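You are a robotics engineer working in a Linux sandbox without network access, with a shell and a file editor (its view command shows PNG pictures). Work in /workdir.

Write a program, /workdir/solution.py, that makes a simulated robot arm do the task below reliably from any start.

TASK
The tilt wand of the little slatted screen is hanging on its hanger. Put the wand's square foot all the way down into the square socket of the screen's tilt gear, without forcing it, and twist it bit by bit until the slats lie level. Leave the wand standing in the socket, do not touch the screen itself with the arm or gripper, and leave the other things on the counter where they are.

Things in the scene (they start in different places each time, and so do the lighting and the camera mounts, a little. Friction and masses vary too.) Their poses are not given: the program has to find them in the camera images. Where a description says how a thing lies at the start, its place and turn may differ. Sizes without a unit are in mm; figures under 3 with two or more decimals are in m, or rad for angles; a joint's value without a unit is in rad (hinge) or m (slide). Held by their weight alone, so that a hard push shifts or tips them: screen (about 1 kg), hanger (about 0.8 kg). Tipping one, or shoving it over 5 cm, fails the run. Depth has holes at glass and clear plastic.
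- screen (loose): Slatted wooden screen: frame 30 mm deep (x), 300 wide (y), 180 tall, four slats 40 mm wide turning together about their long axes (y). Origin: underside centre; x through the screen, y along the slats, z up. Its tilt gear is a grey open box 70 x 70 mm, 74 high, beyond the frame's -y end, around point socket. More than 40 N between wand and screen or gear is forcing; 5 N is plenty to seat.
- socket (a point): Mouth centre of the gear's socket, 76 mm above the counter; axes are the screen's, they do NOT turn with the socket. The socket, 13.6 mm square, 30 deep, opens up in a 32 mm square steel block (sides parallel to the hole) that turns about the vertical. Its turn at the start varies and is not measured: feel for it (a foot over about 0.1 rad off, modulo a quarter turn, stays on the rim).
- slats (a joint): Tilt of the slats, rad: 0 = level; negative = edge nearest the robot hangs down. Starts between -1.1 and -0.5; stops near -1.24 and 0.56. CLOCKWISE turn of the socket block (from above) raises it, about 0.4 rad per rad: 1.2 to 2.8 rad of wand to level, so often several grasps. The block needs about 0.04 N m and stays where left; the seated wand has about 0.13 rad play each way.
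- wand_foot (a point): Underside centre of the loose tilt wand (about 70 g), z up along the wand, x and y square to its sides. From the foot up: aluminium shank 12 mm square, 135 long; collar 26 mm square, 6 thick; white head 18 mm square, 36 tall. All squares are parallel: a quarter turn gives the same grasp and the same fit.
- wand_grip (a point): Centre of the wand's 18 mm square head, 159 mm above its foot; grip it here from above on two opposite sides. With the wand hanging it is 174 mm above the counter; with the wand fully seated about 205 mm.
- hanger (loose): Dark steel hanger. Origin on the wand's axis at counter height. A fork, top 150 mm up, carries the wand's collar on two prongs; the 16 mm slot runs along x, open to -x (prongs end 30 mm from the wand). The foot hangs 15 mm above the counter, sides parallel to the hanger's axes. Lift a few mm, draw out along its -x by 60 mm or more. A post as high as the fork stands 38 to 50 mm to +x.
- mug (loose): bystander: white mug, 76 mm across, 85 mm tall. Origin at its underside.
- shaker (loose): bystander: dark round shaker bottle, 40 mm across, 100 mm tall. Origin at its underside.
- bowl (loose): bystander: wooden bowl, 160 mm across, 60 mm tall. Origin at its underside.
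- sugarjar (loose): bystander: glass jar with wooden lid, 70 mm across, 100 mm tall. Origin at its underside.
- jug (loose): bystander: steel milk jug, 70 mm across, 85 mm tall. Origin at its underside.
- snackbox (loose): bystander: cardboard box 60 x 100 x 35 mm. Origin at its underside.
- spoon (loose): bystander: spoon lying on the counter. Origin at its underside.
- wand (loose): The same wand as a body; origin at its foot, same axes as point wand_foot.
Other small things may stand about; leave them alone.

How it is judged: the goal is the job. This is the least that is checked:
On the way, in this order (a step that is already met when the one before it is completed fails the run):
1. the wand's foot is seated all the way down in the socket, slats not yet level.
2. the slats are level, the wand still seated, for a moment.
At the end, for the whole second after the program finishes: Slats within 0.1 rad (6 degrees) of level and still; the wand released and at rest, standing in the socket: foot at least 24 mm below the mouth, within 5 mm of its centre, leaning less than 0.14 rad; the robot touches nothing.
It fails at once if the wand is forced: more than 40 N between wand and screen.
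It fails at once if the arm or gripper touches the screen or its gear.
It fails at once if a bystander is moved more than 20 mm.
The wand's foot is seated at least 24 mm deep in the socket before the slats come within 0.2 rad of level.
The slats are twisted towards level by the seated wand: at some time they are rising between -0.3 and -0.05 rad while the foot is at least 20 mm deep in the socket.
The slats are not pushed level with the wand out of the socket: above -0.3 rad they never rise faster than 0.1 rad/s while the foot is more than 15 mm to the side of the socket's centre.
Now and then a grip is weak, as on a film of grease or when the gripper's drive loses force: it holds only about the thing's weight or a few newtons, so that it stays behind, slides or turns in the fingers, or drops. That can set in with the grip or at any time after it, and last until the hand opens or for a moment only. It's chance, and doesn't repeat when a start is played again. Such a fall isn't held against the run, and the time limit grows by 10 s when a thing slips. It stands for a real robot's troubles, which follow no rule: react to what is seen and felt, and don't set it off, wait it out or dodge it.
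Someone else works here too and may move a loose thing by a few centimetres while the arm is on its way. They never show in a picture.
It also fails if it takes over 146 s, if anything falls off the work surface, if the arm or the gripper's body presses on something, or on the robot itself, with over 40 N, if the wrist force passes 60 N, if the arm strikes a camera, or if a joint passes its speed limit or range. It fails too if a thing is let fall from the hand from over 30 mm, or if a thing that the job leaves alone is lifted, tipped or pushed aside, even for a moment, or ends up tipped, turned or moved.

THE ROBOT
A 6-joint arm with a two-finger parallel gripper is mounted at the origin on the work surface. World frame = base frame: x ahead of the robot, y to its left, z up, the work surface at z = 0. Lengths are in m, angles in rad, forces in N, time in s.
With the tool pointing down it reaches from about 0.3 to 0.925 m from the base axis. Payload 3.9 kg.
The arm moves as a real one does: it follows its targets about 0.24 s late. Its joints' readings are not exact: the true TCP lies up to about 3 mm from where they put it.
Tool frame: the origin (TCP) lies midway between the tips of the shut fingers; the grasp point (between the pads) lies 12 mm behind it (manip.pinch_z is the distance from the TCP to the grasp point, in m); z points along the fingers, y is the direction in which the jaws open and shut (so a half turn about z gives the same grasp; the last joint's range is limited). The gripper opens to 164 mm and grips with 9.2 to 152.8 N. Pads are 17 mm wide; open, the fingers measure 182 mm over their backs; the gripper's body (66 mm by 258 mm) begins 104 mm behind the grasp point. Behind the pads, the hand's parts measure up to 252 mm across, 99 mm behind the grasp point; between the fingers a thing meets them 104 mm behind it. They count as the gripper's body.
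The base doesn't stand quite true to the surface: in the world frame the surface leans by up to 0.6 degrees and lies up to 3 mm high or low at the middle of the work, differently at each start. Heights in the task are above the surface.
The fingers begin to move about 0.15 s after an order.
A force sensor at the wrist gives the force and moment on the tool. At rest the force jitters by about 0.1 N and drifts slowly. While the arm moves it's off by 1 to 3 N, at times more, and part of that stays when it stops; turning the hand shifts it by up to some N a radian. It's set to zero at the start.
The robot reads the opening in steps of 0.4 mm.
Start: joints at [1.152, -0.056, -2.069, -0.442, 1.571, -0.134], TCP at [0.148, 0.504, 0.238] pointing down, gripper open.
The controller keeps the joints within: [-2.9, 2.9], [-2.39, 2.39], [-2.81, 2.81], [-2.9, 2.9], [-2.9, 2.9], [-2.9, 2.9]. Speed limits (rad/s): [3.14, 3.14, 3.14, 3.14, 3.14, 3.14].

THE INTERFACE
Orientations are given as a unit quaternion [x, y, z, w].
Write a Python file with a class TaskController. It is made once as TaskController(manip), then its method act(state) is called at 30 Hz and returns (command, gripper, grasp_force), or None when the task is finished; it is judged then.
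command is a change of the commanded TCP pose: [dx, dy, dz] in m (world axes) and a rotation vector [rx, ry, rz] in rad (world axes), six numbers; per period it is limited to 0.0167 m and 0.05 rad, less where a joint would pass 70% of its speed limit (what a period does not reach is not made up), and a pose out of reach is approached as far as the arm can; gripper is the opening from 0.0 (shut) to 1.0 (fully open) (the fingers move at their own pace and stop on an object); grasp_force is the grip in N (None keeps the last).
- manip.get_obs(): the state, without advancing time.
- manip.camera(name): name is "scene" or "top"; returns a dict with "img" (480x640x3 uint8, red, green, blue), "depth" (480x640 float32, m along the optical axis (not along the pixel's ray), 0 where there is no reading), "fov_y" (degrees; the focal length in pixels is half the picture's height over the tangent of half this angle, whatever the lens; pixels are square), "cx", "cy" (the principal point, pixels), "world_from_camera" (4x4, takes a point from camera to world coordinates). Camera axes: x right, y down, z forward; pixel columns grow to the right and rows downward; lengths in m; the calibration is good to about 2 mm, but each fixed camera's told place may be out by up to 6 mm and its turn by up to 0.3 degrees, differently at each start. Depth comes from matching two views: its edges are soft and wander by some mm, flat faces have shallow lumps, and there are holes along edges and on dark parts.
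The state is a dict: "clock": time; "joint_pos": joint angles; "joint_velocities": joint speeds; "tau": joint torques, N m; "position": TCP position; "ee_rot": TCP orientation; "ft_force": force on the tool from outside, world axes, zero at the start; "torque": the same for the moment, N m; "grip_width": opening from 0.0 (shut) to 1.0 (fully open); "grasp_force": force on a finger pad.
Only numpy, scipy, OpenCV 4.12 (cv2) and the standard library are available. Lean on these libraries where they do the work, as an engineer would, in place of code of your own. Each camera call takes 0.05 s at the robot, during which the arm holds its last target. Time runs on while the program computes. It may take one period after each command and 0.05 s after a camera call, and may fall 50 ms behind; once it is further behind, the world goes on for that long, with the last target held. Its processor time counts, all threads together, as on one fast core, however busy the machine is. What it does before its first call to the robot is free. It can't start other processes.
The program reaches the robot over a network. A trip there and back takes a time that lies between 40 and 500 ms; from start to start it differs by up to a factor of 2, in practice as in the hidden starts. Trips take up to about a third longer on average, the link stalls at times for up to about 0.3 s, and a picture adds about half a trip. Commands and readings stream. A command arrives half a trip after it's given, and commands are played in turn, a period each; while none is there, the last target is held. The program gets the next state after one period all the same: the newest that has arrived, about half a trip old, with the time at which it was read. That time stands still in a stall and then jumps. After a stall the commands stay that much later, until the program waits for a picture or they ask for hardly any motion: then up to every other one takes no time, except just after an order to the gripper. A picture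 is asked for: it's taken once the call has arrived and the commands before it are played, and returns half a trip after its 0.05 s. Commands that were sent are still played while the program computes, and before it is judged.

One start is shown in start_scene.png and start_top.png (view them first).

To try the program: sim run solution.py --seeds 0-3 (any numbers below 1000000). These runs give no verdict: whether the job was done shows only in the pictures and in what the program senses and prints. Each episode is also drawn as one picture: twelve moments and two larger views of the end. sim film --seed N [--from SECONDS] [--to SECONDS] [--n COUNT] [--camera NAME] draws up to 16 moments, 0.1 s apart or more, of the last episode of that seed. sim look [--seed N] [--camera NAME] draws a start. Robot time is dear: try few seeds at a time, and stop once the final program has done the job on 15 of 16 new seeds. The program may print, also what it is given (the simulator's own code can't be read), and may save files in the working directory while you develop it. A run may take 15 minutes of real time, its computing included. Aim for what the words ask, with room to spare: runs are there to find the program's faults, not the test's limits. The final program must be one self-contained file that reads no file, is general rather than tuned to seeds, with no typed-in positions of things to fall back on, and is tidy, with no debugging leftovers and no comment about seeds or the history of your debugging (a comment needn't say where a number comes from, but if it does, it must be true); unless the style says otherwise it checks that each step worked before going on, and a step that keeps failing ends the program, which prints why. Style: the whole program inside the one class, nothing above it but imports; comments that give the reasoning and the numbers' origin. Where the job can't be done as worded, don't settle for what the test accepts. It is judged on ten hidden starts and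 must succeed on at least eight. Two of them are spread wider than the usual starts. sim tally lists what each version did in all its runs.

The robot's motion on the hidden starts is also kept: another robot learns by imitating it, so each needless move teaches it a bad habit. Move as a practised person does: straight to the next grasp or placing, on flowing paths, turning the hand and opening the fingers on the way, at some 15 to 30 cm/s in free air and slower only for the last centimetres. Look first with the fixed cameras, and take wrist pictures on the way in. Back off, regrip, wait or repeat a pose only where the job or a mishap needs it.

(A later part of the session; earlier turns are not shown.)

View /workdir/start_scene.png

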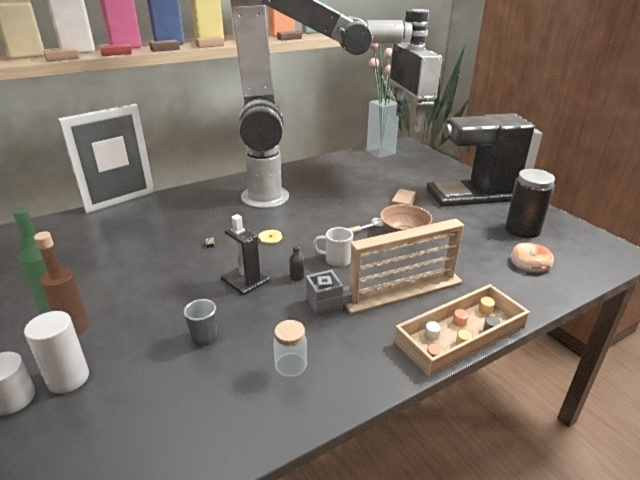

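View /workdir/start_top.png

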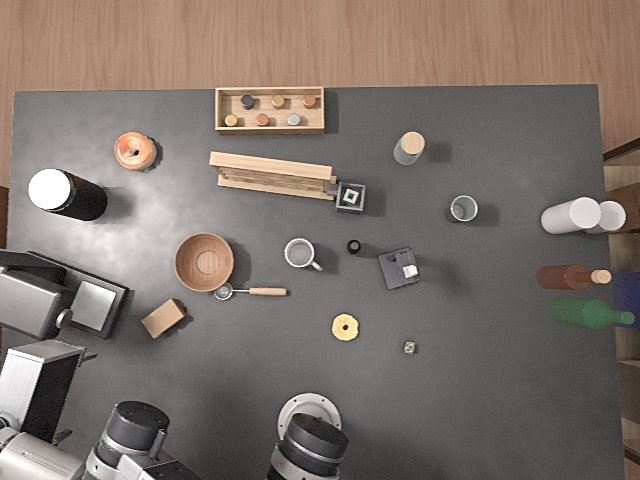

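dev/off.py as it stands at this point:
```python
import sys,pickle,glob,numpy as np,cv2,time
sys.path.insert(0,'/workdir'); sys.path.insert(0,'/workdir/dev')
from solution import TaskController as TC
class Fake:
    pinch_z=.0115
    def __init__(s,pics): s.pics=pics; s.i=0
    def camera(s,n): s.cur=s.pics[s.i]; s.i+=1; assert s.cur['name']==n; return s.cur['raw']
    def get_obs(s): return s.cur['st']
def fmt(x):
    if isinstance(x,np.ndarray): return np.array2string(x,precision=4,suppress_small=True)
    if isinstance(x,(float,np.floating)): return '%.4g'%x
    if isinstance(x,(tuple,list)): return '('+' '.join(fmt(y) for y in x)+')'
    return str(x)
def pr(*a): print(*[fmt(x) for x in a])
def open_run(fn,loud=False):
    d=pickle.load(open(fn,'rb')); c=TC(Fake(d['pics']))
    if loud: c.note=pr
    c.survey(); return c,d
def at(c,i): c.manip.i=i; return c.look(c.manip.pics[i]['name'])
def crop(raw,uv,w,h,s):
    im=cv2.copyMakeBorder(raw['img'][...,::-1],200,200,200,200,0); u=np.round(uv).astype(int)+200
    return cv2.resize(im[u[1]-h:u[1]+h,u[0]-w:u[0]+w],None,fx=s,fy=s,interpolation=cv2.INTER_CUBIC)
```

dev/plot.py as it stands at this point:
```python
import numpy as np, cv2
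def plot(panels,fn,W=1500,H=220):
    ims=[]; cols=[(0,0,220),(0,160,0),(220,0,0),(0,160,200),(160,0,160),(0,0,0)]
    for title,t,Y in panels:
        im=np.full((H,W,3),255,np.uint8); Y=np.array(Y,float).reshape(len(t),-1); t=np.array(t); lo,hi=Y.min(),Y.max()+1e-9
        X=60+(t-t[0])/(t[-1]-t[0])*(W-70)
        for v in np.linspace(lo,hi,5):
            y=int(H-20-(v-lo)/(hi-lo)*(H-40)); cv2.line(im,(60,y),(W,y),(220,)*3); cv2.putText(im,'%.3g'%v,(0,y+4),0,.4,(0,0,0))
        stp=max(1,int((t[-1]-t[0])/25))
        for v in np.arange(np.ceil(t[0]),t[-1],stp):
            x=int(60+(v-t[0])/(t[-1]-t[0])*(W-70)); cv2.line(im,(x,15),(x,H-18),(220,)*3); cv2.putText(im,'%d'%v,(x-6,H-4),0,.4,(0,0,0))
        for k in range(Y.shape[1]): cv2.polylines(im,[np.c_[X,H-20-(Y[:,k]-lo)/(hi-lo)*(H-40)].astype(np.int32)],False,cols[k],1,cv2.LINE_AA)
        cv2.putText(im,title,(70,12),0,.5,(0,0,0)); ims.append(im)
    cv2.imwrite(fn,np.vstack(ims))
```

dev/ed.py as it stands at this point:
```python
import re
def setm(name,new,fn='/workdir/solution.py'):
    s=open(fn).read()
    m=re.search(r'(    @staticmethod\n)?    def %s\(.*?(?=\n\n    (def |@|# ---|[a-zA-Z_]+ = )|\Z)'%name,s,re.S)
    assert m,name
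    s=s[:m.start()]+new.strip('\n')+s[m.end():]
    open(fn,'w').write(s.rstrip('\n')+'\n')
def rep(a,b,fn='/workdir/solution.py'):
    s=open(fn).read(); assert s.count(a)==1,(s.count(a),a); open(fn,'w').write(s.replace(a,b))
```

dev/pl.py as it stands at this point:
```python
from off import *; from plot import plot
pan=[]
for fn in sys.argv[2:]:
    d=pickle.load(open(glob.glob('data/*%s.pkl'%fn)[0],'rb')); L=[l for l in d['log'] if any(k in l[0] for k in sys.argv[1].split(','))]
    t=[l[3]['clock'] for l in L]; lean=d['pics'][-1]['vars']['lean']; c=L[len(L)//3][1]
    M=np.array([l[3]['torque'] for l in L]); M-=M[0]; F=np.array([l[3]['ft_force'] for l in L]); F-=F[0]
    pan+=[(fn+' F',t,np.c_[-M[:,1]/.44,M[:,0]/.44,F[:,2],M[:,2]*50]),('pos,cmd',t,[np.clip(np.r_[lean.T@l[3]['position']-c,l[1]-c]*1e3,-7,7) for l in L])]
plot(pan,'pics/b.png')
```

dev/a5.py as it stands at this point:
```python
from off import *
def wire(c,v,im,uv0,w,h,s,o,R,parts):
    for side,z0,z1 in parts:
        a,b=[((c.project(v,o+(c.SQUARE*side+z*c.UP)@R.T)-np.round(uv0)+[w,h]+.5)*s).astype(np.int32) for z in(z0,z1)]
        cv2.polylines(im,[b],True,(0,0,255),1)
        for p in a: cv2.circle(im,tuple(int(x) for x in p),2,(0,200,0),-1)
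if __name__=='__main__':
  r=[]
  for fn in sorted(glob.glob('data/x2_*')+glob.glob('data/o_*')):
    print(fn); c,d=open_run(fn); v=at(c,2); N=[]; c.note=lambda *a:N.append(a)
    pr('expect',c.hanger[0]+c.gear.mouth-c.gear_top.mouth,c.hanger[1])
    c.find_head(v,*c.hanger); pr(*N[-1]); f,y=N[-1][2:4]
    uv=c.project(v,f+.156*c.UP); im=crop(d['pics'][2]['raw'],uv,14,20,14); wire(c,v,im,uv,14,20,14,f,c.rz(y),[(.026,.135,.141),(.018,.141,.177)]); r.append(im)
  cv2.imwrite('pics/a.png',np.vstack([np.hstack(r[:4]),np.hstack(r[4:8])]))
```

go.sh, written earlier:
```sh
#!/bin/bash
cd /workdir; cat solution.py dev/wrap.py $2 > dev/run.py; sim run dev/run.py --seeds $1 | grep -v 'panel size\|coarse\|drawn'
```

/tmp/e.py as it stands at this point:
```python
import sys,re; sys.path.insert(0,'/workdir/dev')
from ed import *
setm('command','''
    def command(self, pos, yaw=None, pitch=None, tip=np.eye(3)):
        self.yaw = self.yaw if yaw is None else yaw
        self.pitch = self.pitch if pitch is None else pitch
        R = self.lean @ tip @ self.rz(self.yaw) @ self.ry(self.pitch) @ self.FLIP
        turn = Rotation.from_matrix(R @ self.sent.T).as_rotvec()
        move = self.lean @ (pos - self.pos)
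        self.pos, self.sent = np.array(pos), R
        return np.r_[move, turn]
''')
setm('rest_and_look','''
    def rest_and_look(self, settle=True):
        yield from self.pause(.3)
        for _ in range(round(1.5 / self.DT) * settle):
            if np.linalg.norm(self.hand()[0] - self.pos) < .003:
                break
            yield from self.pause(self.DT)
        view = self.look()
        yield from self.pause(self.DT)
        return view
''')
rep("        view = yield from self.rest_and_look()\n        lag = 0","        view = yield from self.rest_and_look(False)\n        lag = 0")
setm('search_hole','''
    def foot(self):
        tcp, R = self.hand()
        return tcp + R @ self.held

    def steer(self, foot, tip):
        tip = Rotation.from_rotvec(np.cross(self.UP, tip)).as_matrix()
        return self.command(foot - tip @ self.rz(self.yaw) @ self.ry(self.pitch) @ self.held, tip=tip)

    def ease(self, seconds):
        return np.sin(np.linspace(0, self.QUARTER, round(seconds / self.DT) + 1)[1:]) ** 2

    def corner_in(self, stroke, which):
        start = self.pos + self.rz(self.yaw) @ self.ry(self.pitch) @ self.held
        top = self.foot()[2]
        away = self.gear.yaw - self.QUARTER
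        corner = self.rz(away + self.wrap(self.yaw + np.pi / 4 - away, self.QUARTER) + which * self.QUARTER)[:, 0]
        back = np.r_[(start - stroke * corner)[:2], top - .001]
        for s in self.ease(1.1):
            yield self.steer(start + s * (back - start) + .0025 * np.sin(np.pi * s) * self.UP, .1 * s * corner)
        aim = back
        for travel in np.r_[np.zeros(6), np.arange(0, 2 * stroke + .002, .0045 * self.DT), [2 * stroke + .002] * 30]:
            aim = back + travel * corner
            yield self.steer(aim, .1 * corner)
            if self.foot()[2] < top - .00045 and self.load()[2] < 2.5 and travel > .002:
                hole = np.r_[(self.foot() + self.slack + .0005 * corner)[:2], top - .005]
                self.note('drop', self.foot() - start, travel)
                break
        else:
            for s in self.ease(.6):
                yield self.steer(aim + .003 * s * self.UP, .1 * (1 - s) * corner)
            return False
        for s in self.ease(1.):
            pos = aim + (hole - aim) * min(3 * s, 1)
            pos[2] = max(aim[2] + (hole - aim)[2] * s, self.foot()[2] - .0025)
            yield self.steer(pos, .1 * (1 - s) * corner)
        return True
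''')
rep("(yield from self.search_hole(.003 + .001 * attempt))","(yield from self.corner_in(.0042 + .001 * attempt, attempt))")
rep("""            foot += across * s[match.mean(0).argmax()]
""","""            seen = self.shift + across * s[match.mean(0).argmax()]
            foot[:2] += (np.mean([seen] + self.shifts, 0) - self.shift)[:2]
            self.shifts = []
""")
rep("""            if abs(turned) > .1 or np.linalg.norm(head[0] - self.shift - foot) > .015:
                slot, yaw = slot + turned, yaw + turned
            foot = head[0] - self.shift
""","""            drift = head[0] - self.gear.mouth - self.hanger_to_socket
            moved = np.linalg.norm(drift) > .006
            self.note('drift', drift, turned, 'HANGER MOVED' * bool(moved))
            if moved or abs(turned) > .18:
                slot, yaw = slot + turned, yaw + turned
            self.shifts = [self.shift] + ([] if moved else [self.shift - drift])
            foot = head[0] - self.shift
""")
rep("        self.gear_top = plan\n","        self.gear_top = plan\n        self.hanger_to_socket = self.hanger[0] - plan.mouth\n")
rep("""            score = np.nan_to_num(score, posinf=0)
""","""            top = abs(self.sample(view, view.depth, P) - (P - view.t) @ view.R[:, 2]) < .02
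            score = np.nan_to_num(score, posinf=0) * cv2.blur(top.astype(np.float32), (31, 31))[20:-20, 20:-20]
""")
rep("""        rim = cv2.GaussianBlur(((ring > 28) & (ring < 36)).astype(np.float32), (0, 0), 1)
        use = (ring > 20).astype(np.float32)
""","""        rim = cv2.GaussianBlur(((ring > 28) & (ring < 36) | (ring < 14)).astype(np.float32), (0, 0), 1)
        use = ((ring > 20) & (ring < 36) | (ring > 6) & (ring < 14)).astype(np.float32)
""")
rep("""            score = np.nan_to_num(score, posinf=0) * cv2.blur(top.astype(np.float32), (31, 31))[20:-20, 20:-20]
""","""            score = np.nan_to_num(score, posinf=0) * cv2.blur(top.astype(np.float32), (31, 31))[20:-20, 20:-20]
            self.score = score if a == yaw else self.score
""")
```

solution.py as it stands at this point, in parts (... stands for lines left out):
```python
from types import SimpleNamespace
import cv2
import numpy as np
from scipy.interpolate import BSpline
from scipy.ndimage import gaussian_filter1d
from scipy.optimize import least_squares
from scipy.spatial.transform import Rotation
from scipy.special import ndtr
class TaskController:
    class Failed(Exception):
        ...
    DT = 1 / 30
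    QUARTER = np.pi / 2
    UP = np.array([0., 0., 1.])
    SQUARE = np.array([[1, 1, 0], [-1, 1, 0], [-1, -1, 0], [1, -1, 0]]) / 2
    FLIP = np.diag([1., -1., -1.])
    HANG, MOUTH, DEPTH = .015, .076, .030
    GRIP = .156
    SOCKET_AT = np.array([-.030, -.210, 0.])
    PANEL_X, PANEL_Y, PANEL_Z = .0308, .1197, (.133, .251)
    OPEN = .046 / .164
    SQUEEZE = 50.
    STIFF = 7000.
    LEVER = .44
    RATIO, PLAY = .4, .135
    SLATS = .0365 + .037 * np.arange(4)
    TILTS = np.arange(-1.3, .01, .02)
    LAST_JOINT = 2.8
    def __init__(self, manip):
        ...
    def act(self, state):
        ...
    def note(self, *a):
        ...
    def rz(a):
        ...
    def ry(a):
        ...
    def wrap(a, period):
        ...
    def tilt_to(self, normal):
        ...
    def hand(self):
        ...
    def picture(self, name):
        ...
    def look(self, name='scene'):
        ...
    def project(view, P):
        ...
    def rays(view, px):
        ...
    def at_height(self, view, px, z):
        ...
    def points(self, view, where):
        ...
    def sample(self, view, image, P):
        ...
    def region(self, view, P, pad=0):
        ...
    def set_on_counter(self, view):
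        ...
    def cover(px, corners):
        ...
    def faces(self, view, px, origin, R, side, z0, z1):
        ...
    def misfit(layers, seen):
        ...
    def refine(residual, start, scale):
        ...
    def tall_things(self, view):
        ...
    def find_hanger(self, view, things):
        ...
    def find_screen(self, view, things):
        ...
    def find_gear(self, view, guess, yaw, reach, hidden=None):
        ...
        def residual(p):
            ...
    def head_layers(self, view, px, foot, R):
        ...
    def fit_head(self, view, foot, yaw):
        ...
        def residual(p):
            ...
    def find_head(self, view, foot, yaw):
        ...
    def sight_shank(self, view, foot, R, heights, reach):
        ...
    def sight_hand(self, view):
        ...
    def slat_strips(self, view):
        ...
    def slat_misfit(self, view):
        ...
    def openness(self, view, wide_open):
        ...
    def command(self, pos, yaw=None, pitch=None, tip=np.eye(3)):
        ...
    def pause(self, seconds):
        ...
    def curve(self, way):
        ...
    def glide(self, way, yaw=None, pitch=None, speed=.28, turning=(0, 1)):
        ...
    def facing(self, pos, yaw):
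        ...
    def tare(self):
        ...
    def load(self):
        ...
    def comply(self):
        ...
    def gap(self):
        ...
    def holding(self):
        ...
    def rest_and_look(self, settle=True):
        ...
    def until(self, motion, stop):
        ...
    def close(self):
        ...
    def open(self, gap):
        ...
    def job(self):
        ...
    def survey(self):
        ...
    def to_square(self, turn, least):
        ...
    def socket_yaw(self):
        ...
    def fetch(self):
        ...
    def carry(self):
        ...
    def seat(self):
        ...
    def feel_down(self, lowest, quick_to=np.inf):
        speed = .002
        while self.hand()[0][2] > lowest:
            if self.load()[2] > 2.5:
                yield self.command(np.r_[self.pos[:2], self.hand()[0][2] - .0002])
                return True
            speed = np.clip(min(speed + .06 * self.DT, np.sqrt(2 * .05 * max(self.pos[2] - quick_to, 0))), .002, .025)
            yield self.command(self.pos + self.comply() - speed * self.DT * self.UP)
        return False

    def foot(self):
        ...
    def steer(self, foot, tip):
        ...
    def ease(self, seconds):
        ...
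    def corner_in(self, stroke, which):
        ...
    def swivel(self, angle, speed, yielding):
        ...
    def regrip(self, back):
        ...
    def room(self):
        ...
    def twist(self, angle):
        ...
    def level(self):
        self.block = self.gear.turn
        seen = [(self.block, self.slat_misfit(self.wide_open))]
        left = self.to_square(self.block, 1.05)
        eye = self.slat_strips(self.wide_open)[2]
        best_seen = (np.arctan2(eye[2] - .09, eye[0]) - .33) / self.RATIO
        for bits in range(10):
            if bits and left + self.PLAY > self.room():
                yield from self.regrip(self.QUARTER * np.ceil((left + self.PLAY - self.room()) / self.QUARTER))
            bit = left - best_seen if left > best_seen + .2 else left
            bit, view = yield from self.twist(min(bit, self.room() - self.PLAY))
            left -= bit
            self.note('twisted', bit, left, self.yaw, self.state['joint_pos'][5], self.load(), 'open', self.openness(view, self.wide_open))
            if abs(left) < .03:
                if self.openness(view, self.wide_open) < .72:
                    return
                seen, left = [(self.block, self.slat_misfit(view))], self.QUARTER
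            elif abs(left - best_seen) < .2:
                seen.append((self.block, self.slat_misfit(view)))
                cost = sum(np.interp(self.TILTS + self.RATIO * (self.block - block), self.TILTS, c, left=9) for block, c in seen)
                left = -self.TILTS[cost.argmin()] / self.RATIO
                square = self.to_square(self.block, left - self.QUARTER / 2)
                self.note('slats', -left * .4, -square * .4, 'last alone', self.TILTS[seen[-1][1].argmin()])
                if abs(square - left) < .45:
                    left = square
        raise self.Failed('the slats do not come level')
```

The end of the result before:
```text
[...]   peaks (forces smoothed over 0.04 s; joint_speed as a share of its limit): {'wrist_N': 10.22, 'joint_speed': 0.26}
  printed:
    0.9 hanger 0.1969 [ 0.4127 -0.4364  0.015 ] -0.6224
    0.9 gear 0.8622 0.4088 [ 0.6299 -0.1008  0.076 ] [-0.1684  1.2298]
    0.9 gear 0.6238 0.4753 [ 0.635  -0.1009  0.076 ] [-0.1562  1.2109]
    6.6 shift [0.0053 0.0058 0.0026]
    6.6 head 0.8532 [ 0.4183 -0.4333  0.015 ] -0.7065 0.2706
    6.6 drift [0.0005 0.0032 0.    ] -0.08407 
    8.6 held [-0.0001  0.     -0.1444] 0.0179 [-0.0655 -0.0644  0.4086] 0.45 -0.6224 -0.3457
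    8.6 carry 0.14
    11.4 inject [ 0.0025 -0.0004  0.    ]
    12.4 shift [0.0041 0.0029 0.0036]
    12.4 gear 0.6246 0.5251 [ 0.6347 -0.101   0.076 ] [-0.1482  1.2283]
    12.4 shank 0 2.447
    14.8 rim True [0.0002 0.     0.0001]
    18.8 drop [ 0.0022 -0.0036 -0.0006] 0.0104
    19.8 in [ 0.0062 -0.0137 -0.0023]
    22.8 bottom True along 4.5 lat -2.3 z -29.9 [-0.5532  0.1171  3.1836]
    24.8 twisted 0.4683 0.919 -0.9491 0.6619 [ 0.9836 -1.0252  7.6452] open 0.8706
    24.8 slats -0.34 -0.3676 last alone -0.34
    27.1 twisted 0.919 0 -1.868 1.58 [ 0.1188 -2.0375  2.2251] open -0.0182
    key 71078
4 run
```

```bash
cd /workdir; cat > dev/pc.py <<'E'
from off import *; from plot import plot
pan=[]
for k in sys.argv[1:]:
    c,d=open_run(glob.glob('data/*%s.pkl'%k)[0]); V=d['pics'][3]['vars']; c.held=V['held']
    i=[j for j,l in enumerate(d['log']) if 'corner' in l[0]][0]; L=d['log'][i-30:i+270]; t=[l[3]['clock'] for l in L]; R0=c.rz(L[0][2])
    F=[]
    for l in L: c.state=l[3]; F.append(c.foot())
    F=np.array(F); M=np.array([l[3]['torque'] for l in L]); M-=M[0]; Fz=np.array([l[3]['ft_force'][2] for l in L]); Fz-=Fz[0]
    pan+=[(k+' F (tool xy)',t,np.c_[np.c_[-M[:,1]/.44,M[:,0]/.44]@R0[:2,:2],Fz]),('foot',t,np.clip((F-F[30])@R0*1e3,-5,5))]
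    for i in range(3,len(d['pics'])):
        v=at(c,i); tcp,R=c.hand(); sh=np.vstack([c.SQUARE*.016,c.SQUARE*.016+.1*c.UP]); g=c.find_gear(v,c.gear.mouth,c.gear.yaw,.02,c.region(v,c.gear.mouth+sh,2)); pr(k,i,(g.mouth-c.gear.mouth)*1e3,g.yaw)
plot(pan,'pics/b.png')
E
python3 dev/pc.py inj_66218 inj_73967 inj_71078
```

View /workdir/pics/b.png

```text
inj_66218 3 [ 2.0549 -0.2104  0.    ] -0.1852
inj_66218 4 [-2.7061 -0.2437  0.    ] -0.1845
inj_66218 5 [-2.1257 -0.3491  0.    ] -0.1811
inj_73967 3 [-0.3335  0.2529  0.    ] 0.1844
inj_73967 4 [-2.761 -1.904  0.   ] 0.1627
inj_73967 5 [-2.2909 -1.607   0.    ] 0.1497
inj_71078 3 [-0.5356  0.2369  0.    ] -0.146
inj_71078 4 [ 0.031  -3.6461  0.    ] -0.1451
inj_71078 5 [-0.7756 -3.3065  0.    ] -0.1404
```

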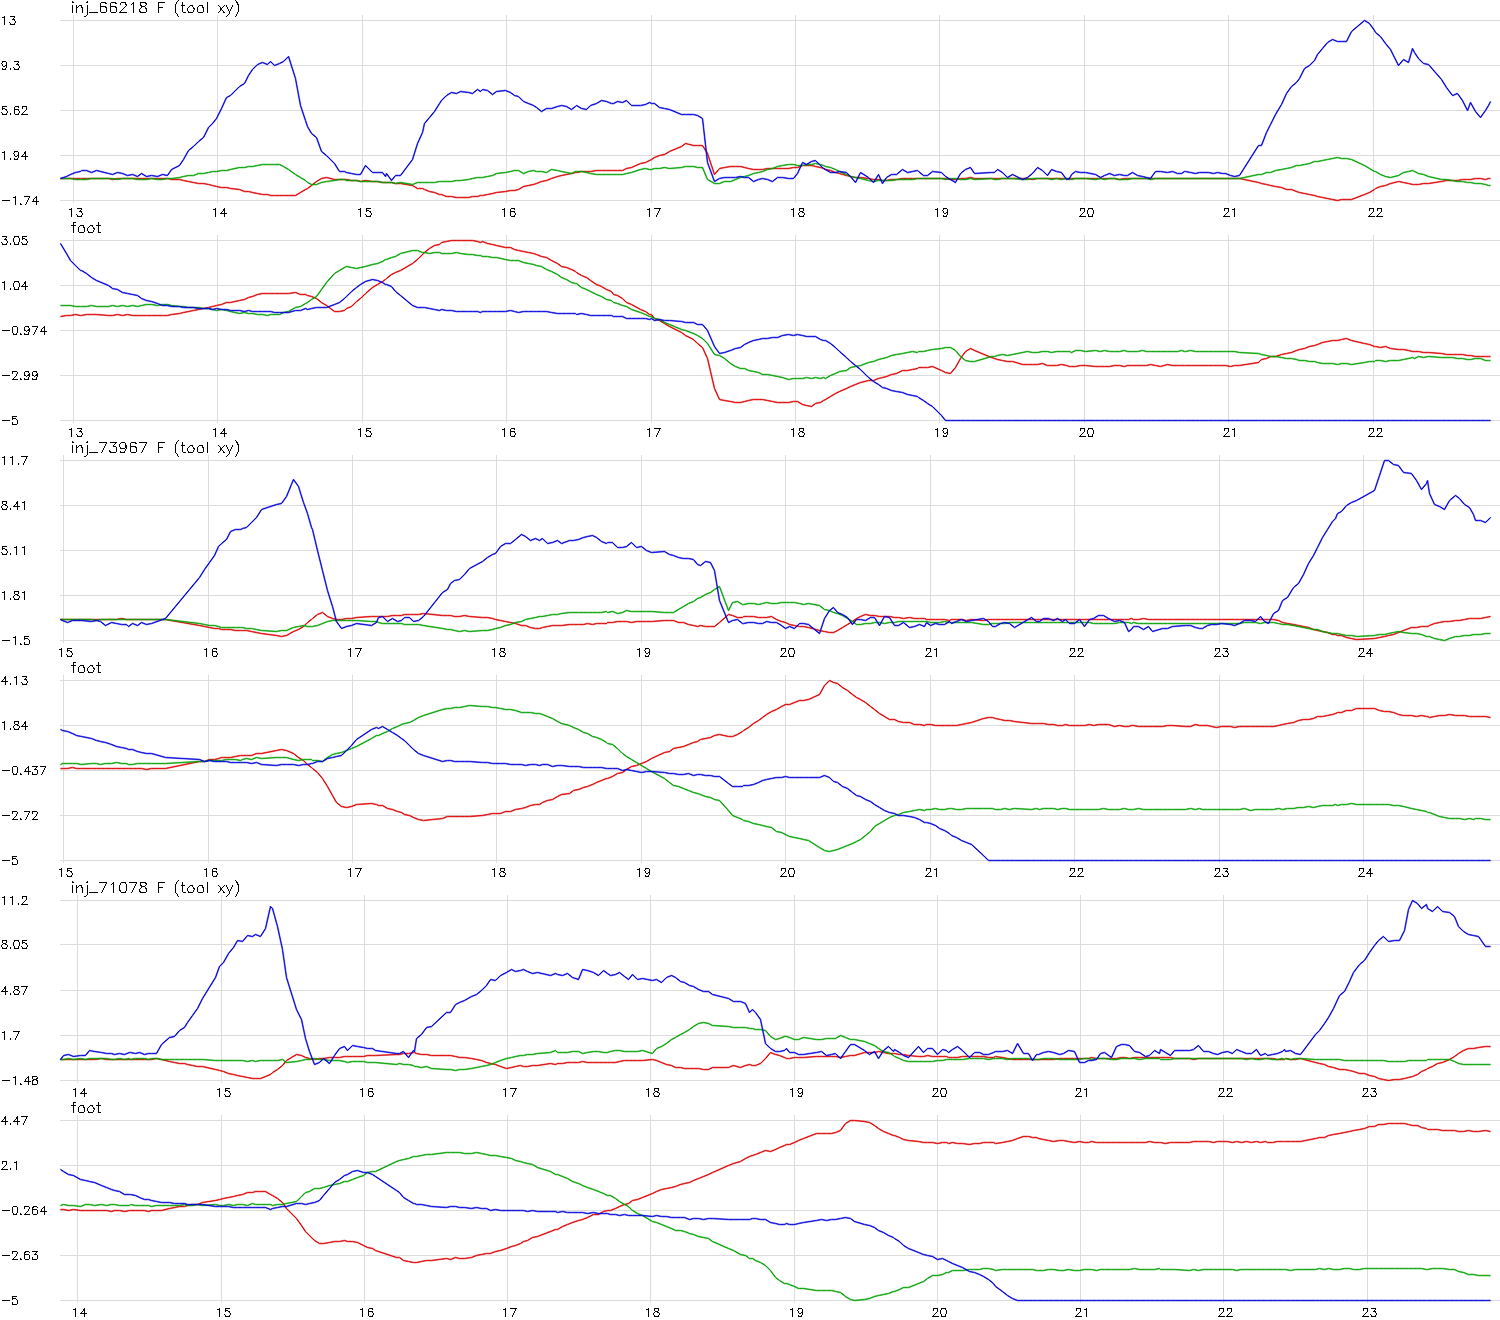

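```bash
cd /workdir; cat > /tmp/e.py <<'E'
import sys,re; sys.path.insert(0,'/workdir/dev')
from ed import *
rep("self.corner_in(.0042 + .001 * attempt","self.corner_in(.0035 + .001 * attempt")
rep(".0045 * self.DT), [2",".0035 * self.DT), [2")
rep("self.hand()[0][2] - .0002])","self.hand()[0][2] + .0001])")
rep("self.to_square(self.block, 1.05)","self.to_square(self.block, 1.1)")
E
python3 /tmp/e.py; cat > dev/gf.py <<'E'
from off import *
for fn in sorted(glob.glob('data/%s*.pkl'%sys.argv[1])):
    d=pickle.load(open(fn,'rb'))
    if 'log' not in d: continue
    L=d['log']; run=0; G=[]
    for l in L:
        run=run+1 if l[4][1]==0 else 0
        if run>45: G.append((l[3]['grasp_force'],l[3]['grip_width']*164))
    if G: pr(fn,np.min(G,0),np.max(G,0))
E
python3 dev/gf.py ''; dev/go.sh 19-26 | grep -v ' gear \| shift \| head \| hanger '
```

```text
data/f_51972.pkl [49.984  17.5056] [50.0444 17.9034]
data/inj_66218.pkl [49.9377 17.9034] [49.9573 17.9034]
data/inj_71078.pkl [49.9092 17.9034] [49.9744 17.9034]
data/inj_73967.pkl [49.7466 17.9034] [50.0531 17.9034]
data/inj_96295.pkl [49.3733 17.9034] [50.0364 17.9034]
data/r_2856.pkl [48.5454 17.9034] [49.1235 18.3013]
data/r_63052.pkl [49.9981 17.9034] [50.0226 17.9034]
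data/r_6675.pkl [49.9622 17.9034] [49.9829 17.9034]
data/r_72321.pkl [48.1918 17.9034] [50.0648 17.9034]
data/r_80091.pkl [49.4477 17.9034] [49.9712 17.9034]
data/r_86359.pkl [49.9927 17.9034] [50.0299 17.9034]
data/r_97484.pkl [47.8686 17.5056] [50.0515 18.3013]
data/x2_51972.pkl [49.9767 17.9034] [50.095  17.9034]
data/x2_6675.pkl [49.9652 17.9034] [50.0435 17.9034]
data/x2_7294.pkl [49.9867 17.9034] [50.0439 17.9034]
data/x2_80091.pkl [49.9584 17.9034] [50.034  17.9034]
data/x2_97484.pkl [49.9498 17.5056] [50.0623 17.5056]
seed 19: ran (31.32 s, 0.08 s of it while the program computed)
  peaks (forces smoothed over 0.04 s; joint_speed as a share of its limit): {'wrist_N': 10.25, 'joint_speed': 0.26}
  printed:
    7.0 drift [-0.0016  0.0024  0.    ] -0.04471 
    9.2 held [-0.0003  0.     -0.1445] 0.0179 [-0.0957  0.1102  0.2354] 0.1495 -0.3247 0.2296
    9.2 carry 0.185
    13.8 shank 0.00175 3.254
    15.6 rim True [ 0.0002 -0.0001  0.0015]
    18.4 drop [ 0.0009  0.0014 -0.0007] 0.004667
    19.4 in [-0.0058 -0.0091 -0.0004]
    22.5 bottom True along 0.4 lat 0.6 z -28.4 [-0.4765  0.2999  3.4042]
    25.1 twisted 0.9289 0.9699 -0.8343 0.4683 [ 0.5754 -0.8092  6.7547] open 0.8012
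    25.1 slats -0.44 -0.388 last alone -0.44
    27.9 twisted 0.9699 0 -1.804 1.438 [ 0.0474 -0.6735 -1.2919] open 0.0388
    key 87415
seed 20: ran (32.45 s, 0.1 s of it while the program computed)
  peaks (forces smoothed over 0.04 s; joint_speed as a share of its limit): {'wrist_N': 11.69, 'joint_speed': 0.48}
  printed:
    7.0 drift [-0.0035  0.0027  0.    ] 0.007836 
    9.1 held [-0.0001  0.     -0.1445] 0.0179 [0.0014 0.0198 0.1223] 0.4354 0.1905 -0.8383
    9.1 carry 0.14
    12.6 shank 0 3.622
    16.9 rim False [-0.      0.0001 -0.004 ]
    16.9 in [-0.      0.0001 -0.004 ]
    19.9 bottom True along 0.2 lat 0.0 z -30.1 [-0.5905  0.2217  3.4474]
    23.0 twisted 1.341 0.9599 -2.314 1.822 [ 1.7802 -1.0209  4.5638] open 0.9018
    23.0 slats -0.4 -0.384 last alone -0.38
    29.1 twisted 0.9599 0 -1.703 1.21 [ 0.8497 -0.5373 -0.7587] open 0.09178
    key 85832
seed 21: ran (35.13 s, 0.1 s of it while the program computed)
  peaks (forces smoothed over 0.04 s; joint_speed as a share of its limit): {'wrist_N': 12.32, 'joint_speed': 0.42}
  printed:
    6.9 drift [-0.0017  0.001   0.    ] -0.05689 
    9.0 held [-0.0001  0.     -0.1445] 0.0179 [-0.1219  0.043   0.274 ] 0.1005 -0.3984 -1.033
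    9.0 carry 0.185
    12.9 shank 0.0015 2.672
    15.1 rim True [ 0.0002 -0.0001  0.0008]
    18.3 drop [ 0.0003 -0.0002 -0.0008] 0.006533
    19.3 in [-0.003  -0.0137 -0.0014]
    22.3 bottom True along 0.9 lat -0.7 z -29.0 [-0.7268 -0.037   3.4116]
    25.3 twisted 1.193 0.9729 -2.361 1.934 [ 0.677  -2.2518  1.3056] open 0.8669
    25.3 slats -0.42 -0.3891 last alone -0.42
    31.6 twisted 0.9729 1.11e-16 -1.763 1.337 [-0.4324 -0.1772  0.0869] open -0.09822
    key 4243
seed 22: ran (33.95 s, 0.08 s of it while the program computed)
  peaks (forces smoothed over 0.04 s; joint_speed as a share of its limit): {'wrist_N': 10.7, 'joint_speed': 0.45}
  printed:
    7.0 drift [-0.001   0.0007  0.    ] -0.01082 
    9.2 held [-0.0002  0.     -0.1446] 0.0179 [-0.0231  0.1077  0.3846] 0.3877 0.1361 -1.043
    9.2 carry 0.185
    13.8 shank 0.001 4.056
    18.2 rim False [ 0.0002  0.0001 -0.004 ]
    18.2 in [ 0.0002  0.0001 -0.004 ]
    21.4 bottom True along 0.4 lat 0.7 z -30.3 [-0.7788 -0.0326  4.3048]
    24.0 twisted 0.8493 1.194 -2.027 1.876 [ 1.6599 -0.7505  2.719 ] open 0.8023
    24.0 slats -0.54 -0.4775 last alone -0.5
    30.5 twisted 1.194 1.332e-15 -1.65 1.499 [-1.5887 -0.7338  5.3622] open 0.2785
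    key 70686
seed 23: ran (35.5 s, 0.07 s of it while the program computed)
  peaks (forces smoothed over 0.04 s; joint_speed as a share of its limit): {'wrist_N': 13.27, 'joint_speed': 0.42}; upsets: ['screen was moved 27 mm at 19.4 s']
  printed:
    7.1 drift [ 0.     -0.0007  0.    ] -0.04862 
    9.4 held [-0.0002 -0.     -0.1445] 0.0179 [ 0.1005 -0.0099 -0.0271] 0.2879 -0.5153 -0.6605
    9.4 carry 0.14
    13.3 shank 0.00075 2.596
    17.8 rim False [ 0.      0.0001 -0.004 ]
    17.8 in [ 0.      0.0001 -0.004 ]
    21.8 bottom True along 0.2 lat 0.0 z -31.5 [-0.4386  0.0598  2.8893]
    25.8 twisted 1.816 0.8279 -2.611 2.308 [ 0.0259 -0.0832  7.8224] open 0.07004
    25.8 slats -0.34 -0.3312 last alone -0.94
    32.0 twisted 0.8279 0 -1.868 1.566 [ 0.0376 -0.0218  6.7103] open 0.07796
    key 79306
seed 24: ran (30.1 s, 0.09 s of it while the program computed)
  peaks (forces smoothed over 0.04 s; joint_speed as a share of its limit): {'wrist_N': 13.96, 'joint_speed': 0.26}
  printed:
    7.3 drift [-0.0011  0.0006  0.    ] 0.004225 
    9.7 held [-0.0002  0.     -0.1446] 0.0179 [-0.1081  0.0774  0.4412] 0.6063 -0.865 -0.2318
    9.7 carry 0.14
    13.7 shank 0.0005 2.489
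    18.4 rim False [ 0.     -0.     -0.0041]
    18.4 in [ 0.     -0.     -0.0041]
    21.4 bottom True along 0.3 lat 0.1 z -29.7 [-0.574   0.1801  3.3207]
    23.8 twisted 0.5169 0.8221 -0.8837 0.6142 [ 1.079  -0.0842  0.9435] open 0.94
    23.8 slats -0.3 -0.3288 last alone -0.3
    26.4 twisted 0.8221 0 -1.706 1.437 [-0.8326  0.7904 -0.1552] open 0.05474
    key 75162
seed 25: ran (29.29 s, 0.08 s of it while the program computed)
  peaks (forces smoothed over 0.04 s; joint_speed as a share of its limit): {'wrist_N': 10.94, 'joint_speed': 0.26}
  printed:
    6.2 drift [-0.0055 -0.0009  0.    ] -0.08212 
    8.3 held [-0.0014  0.     -0.1453] 0.01751 [-0.5249  0.2822  7.3728] 0.5502 -0.7974 -0.2428
    8.3 carry 0.14
    12.1 shank 0.002 2.98
    14.1 rim True [0.0002 0.     0.0008]
    17.7 drop [ 0.0015 -0.0007 -0.0008] 0.00805
    18.7 in [ 0.0062 -0.009  -0.0019]
    21.6 bottom True along 2.7 lat -0.9 z -29.2 [-0.5921  0.1266  3.2309]
    23.6 twisted 0.45 0.9457 -0.8278 0.6838 [0.7801 1.6607 0.4536] open 0.7672
    23.6 slats -0.32 -0.3783 last alone -0.34
    26.1 twisted 0.9457 1.998e-15 -1.774 1.631 [ 0.9127  0.2812 -1.2191] open 0.05189
    key 78488
seed 26: ran (29.67 s, 0.13 s of it while the program computed)
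  peaks (forces smoothed over 0.04 s; joint_speed as a share of its limit): {'wrist_N': 10.69, 'joint_speed': 0.26}
  printed:
    7.2 drift [ 0.0015 -0.0014  0.    ] -0.04753 
    9.5 held [-0.0002  0.     -0.1446] 0.0179 [-0.0589  0.0489  0.4332] 0.05355 -0.2165 -0.1934
    9.5 carry 0.14
    13.4 shank 0.0005 2.563
    15.6 rim True [ 0.0002 -0.0001  0.0006]
    18.8 drop [ 0.0005  0.0001 -0.0009] 0.006767
    19.9 in [ 0.0073 -0.0115 -0.0014]
    23.0 bottom True along 1.3 lat -0.1 z -29.2 [-0.4725  0.2435  3.3247]
    26.2 twisted 1.297 0 -1.626 1.321 [-0.1817 -1.4772 -1.4249] open -0.06386
    key 99741
8 run
```

```bash
cd /workdir; sim film --seed 23 --from 18.4 --to 21.4 --n 16; python3 dev/pl.py seat,level r_79306; cat > dev/a17.py <<'E'
from off import *
c,d=open_run('data/r_79306.pkl'); uv=c.project(c.first['scene'],c.gear.mouth+[0,.03,.05])
cv2.imwrite('pics/a.png',np.hstack([crop(p['raw'],uv,50,60,5) for p in d['pics'][3:]]))
lean=c.lean
for l in d['log'][::3]:
    if 18.3<l[3]['clock']<20.6: pr(l[3]['clock'],(lean.T@l[3]['position']*1e3).round(1),(l[1]*1e3).round(1),l[3]['ft_force'].round(1),l[3]['torque'].round(2))
pr(c.gear.mouth,c.gear.yaw)
E
python3 dev/a17.py
```

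View /workdir/pics/a.png

View /workdir/pics/b.png

```text
picture: /workdir/pics/part_1_23.png
18.34 [ 554.5 -101.   213.7] [ 554.4 -101.3  203.2] [-1.2 -0.8 -0.7] [-0.01  0.01  0.01]
18.47 [ 554.5 -100.9  213.4] [ 554.4 -101.3  200.7] [-1.3 -0.8 -0.5] [0.01 0.01 0.02]
18.57 [ 554.5 -101.   213.2] [ 554.4 -101.3  198.2] [-1.1 -0.9 -0.9] [0.   0.01 0.  ]
18.6 [ 554.6 -101.   213.2] [ 554.4 -101.3  195.7] [-0.8 -0.8 -0.5] [-0.    0.02  0.01]
18.7 [ 554.6 -101.   212.7] [ 554.4 -101.3  193.5] [-1.1 -0.6 -0.4] [-0.01  0.02  0.02]
18.87 [ 554.6 -100.9  210.8] [ 554.4 -101.3  191.9] [-0.9 -1.1 -0.3] [0.   0.01 0.01]
18.96 [ 554.6 -100.9  209.2] [ 554.4 -101.3  190.8] [-1.1 -0.7 -0.1] [ 0.01  0.   -0.  ]
18.99 [ 554.6 -100.9  208.5] [ 554.4 -101.3  190.3] [-1.2 -0.7 -0.7] [-0.01  0.01  0.02]
19.09 [ 554.5 -100.9  206.2] [ 554.4 -101.3  190.1] [-0.5 -1.2 -0.6] [0.   0.01 0.01]
19.25 [ 554.6 -100.9  202.5] [ 554.4 -101.3  189.9] [-0.3 -0.7 -0.1] [0.01 0.01 0.01]
19.35 [ 554.6 -100.9  200. ] [ 554.4 -101.3  189.7] [-1.  -0.9 -0.6] [ 0.01  0.01 -0.  ]
19.41 [ 554.6 -100.9  198.5] [ 554.4 -101.3  189.5] [-0.6 -0.6 -1. ] [-0.    0.02 -0.01]
19.51 [ 554.5 -100.9  196.2] [ 554.4 -101.3  189.3] [-0.9 -0.7 -0.5] [ 0.01  0.01 -0.01]
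19.66 [ 554.5 -100.9  193.4] [ 554.4 -101.3  189.1] [-0.5 -1.3 -0.4] [ 0.    0.   -0.01]
19.76 [ 554.6 -100.9  192.2] [ 554.4 -101.3  188.9] [-0.6 -0.8 -1. ] [0.   0.02 0.  ]
19.86 [ 554.5 -100.9  191.4] [ 554.4 -101.3  188.7] [-1.1 -1.  -0.6] [-0.01  0.    0.01]
19.96 [ 554.6 -100.9  190.9] [ 554.4 -101.3  188.5] [-0.9 -0.8 -0.3] [-0.  0. -0.]
20.06 [ 554.6 -100.9  190.6] [ 554.4 -101.3  188.3] [-1.3 -0.8 -0.6] [ 0.01  0.01 -0.  ]
20.15 [ 554.6 -100.9  190.4] [ 554.4 -101.3  188.1] [-1.2 -0.6 -0.6] [0.   0.01 0.02]
20.15 [ 554.6 -100.9  190.4] [ 554.4 -101.3  187.9] [-1.2 -0.6 -0.6] [0.   0.01 0.02]
20.23 [ 554.6 -100.9  190.2] [ 554.4 -101.3  187.7] [-1.1 -0.9 -0.7] [-0.01  0.01  0.  ]
20.33 [ 554.6 -100.9  190. ] [ 554.4 -101.3  187.5] [-1.3 -0.9 -0.9] [0.01 0.02 0.01]
20.54 [ 554.5 -100.9  189.5] [ 554.4 -101.3  187.3] [-1.2 -0.9 -0.1] [0.01 0.   0.  ]
20.57 [ 554.5 -100.9  189.5] [ 554.4 -101.3  187.1] [-1.1 -0.7 -0.3] [0.01 0.01 0.  ]
[ 0.5502 -0.0956  0.076 ] -0.1623
```

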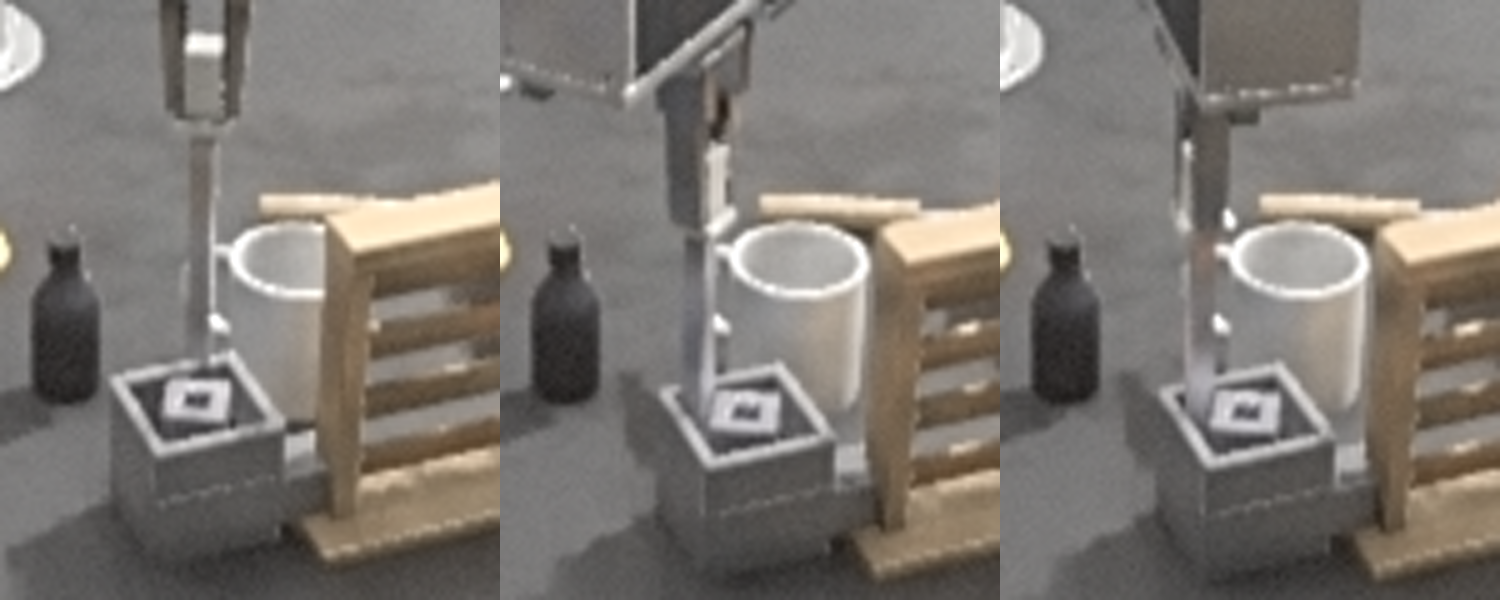

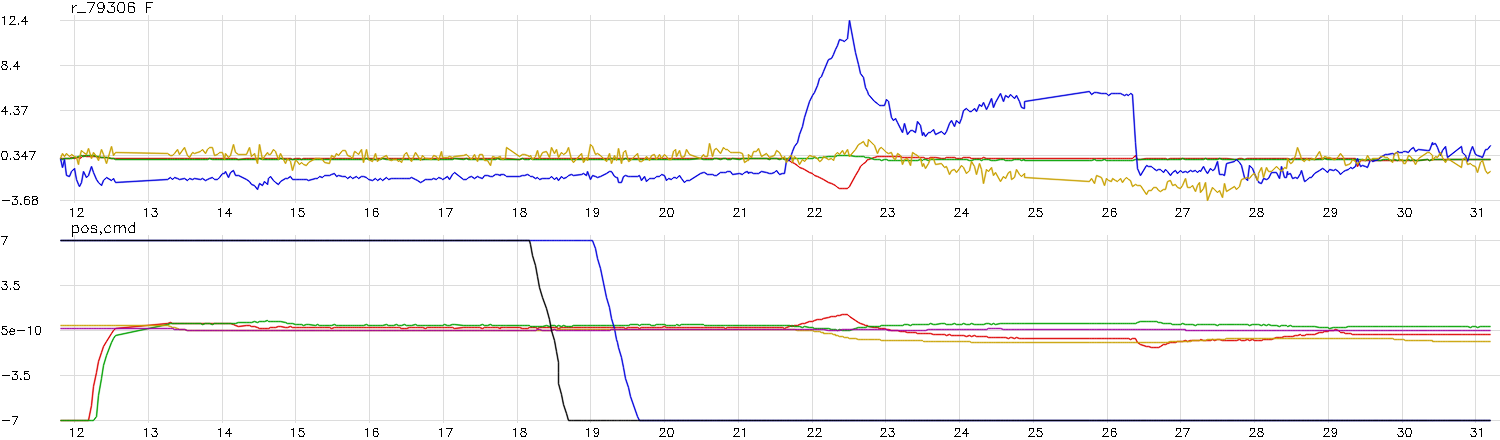

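```bash
cd /workdir; cat > dev/a18.py <<'E'
from off import *; from a5 import wire
c,d=open_run('data/r_78488.pkl',True); v=at(c,2); c.sight_hand(v); f,y=c.find_head(v,*c.hanger); r=[]
for i,vv,ff,yy in((0,c.first['top'],*c.hanger),(1,c.first['scene'],f,y),(2,v,f,y)):
    uv=c.project(vv,ff+.156*c.UP); im=crop(d['pics'][i]['raw'],uv,20,26,12); wire(c,vv,im,uv,20,26,12,ff,c.rz(yy),[(.026,.135,.141),(.018,.141,.177)]); r.append(im)
cv2.imwrite('pics/a.png',np.hstack(r))
for nm,vv in c.first.items():
    P,_=c.points(vv,np.ones((480,640),bool)); Q=P[(np.hypot(*(P-f)[:,:2].T)<.12)&(abs(P[:,2])<.006)]; pr(nm,Q[:,2].mean(),len(Q))
for l in d['log'][::2]:
    if 7.2<l[3]['clock']<8.5: pr(l[3]['clock'],l[4][1],((c.lean.T@l[3]['position']-l[1])*1e3).round(1),l[3]['ft_force'].round(1),l[3]['torque'].round(2),l[3]['grip_width']*164)
print([n for n in d['notes'] if n[1]=='shift'])
E
python3 dev/a18.py
```

View /workdir/pics/a.png

```text
hanger 0.1829 [ 0.5045 -0.3801  0.015 ] -0.7974
gear 0.7629 0.4702 [ 0.58  -0.012  0.076] [-0.0668  1.3298]
gear 0.6156 0.615 [ 0.5771 -0.0085  0.076 ] [-0.0686  1.3227]
panel size [0.2386]
panel size [0.1184]
shift [-0.0086  0.0025  0.0007]
coarse [ 0.5055 -0.3807  0.015 ] 431
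head 0.808 [ 0.496  -0.3775  0.015 ] -0.8795 0.299
top -0.0003567 3744
scene 0.000374 2724
7.225 0.2805 [ 0.2  0.  30.5] [ 1.3 -0.3  1. ] [-0.01 -0.02  0.  ] 46.15
7.225 0.2805 [ 0.2  0.  30.5] [ 1.3 -0.3  1. ] [-0.01 -0.02  0.  ] 46.15
7.383 0.2805 [-0.   0.2 14.1] [-0.8 -0.3 -1. ] [-0.02 -0.02 -0.01] 46.15
7.45 0 [-0.   0.2  9. ] [-0.9  0.7 -0.2] [-0.03 -0.03 -0.  ] 46.15
7.525 0 [-0.   0.2  5.2] [-0.5  0.6 -0.4] [-0.01 -0.01 -0.01] 46.15
7.592 0 [-0.   0.2  3.1] [-0.4  0.4 -0.2] [-0.01 -0.02 -0.02] 46.15
7.667 0 [0.1 0.1 1.9] [-0.2  0.6 -0.2] [-0.03 -0.02 -0.02] 46.15
7.733 0 [0.1 0.1 1.3] [-0.1  0.4  0.1] [-0.02 -0.01  0.  ] 46.15
7.783 0 [0.1 0.1 1. ] [-0.1  0.2  0.4] [-0.02 -0.01  0.  ] 46.15
7.85 0 [0.1 0.1 0.7] [-0.1  0.4  0.3] [-0.02 -0.    0.  ] 46.15
7.917 0 [0.1 0.1 0.5] [-0.2  0.2  0.3] [-0.03 -0.01 -0.01] 46.15
7.983 0 [0.1 0.1 0.5] [-0.2  0.3  0.4] [-0.02 -0.01  0.  ] 46.15
8.05 0 [0.1 0.1 0.4] [0.1 0.3 0.6] [-0.01 -0.02 -0.01] 40.98
8.117 0 [0.1 0.1 0.4] [-0.1  0.5  0.5] [-0.02 -0.02 -0.  ] 32.23
8.15 0 [0.1 0.1 0.3] [0.2 0.6 0.5] [ 0.09 -0.13 -0.02] 27.45
8.217 0 [ 0.6 -0.4  1.1] [ 2.5  4.5 19.5] [ 1.04 -0.65  0.  ] 17.9
8.283 0 [ 0.6 -0.6  1.1] [-0.4  1.3  7.8] [ 0.11  0.2  -0.01] 17.51
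8.283 0 [ 0.6 -0.6  0.6] [-0.4  1.3  7.8] [ 0.11  0.2  -0.01] 17.51
8.283 0 [ 0.6 -0.6 -1.1] [-0.4  1.3  7.8] [ 0.11  0.2  -0.01] 17.51
[(6.2167, 'shift', array([-0.00852293,  0.00253299,  0.00075588])), (12.05, 'shift', array([-0.00678873,  0.00341031,  0.0005743 ]))]
```

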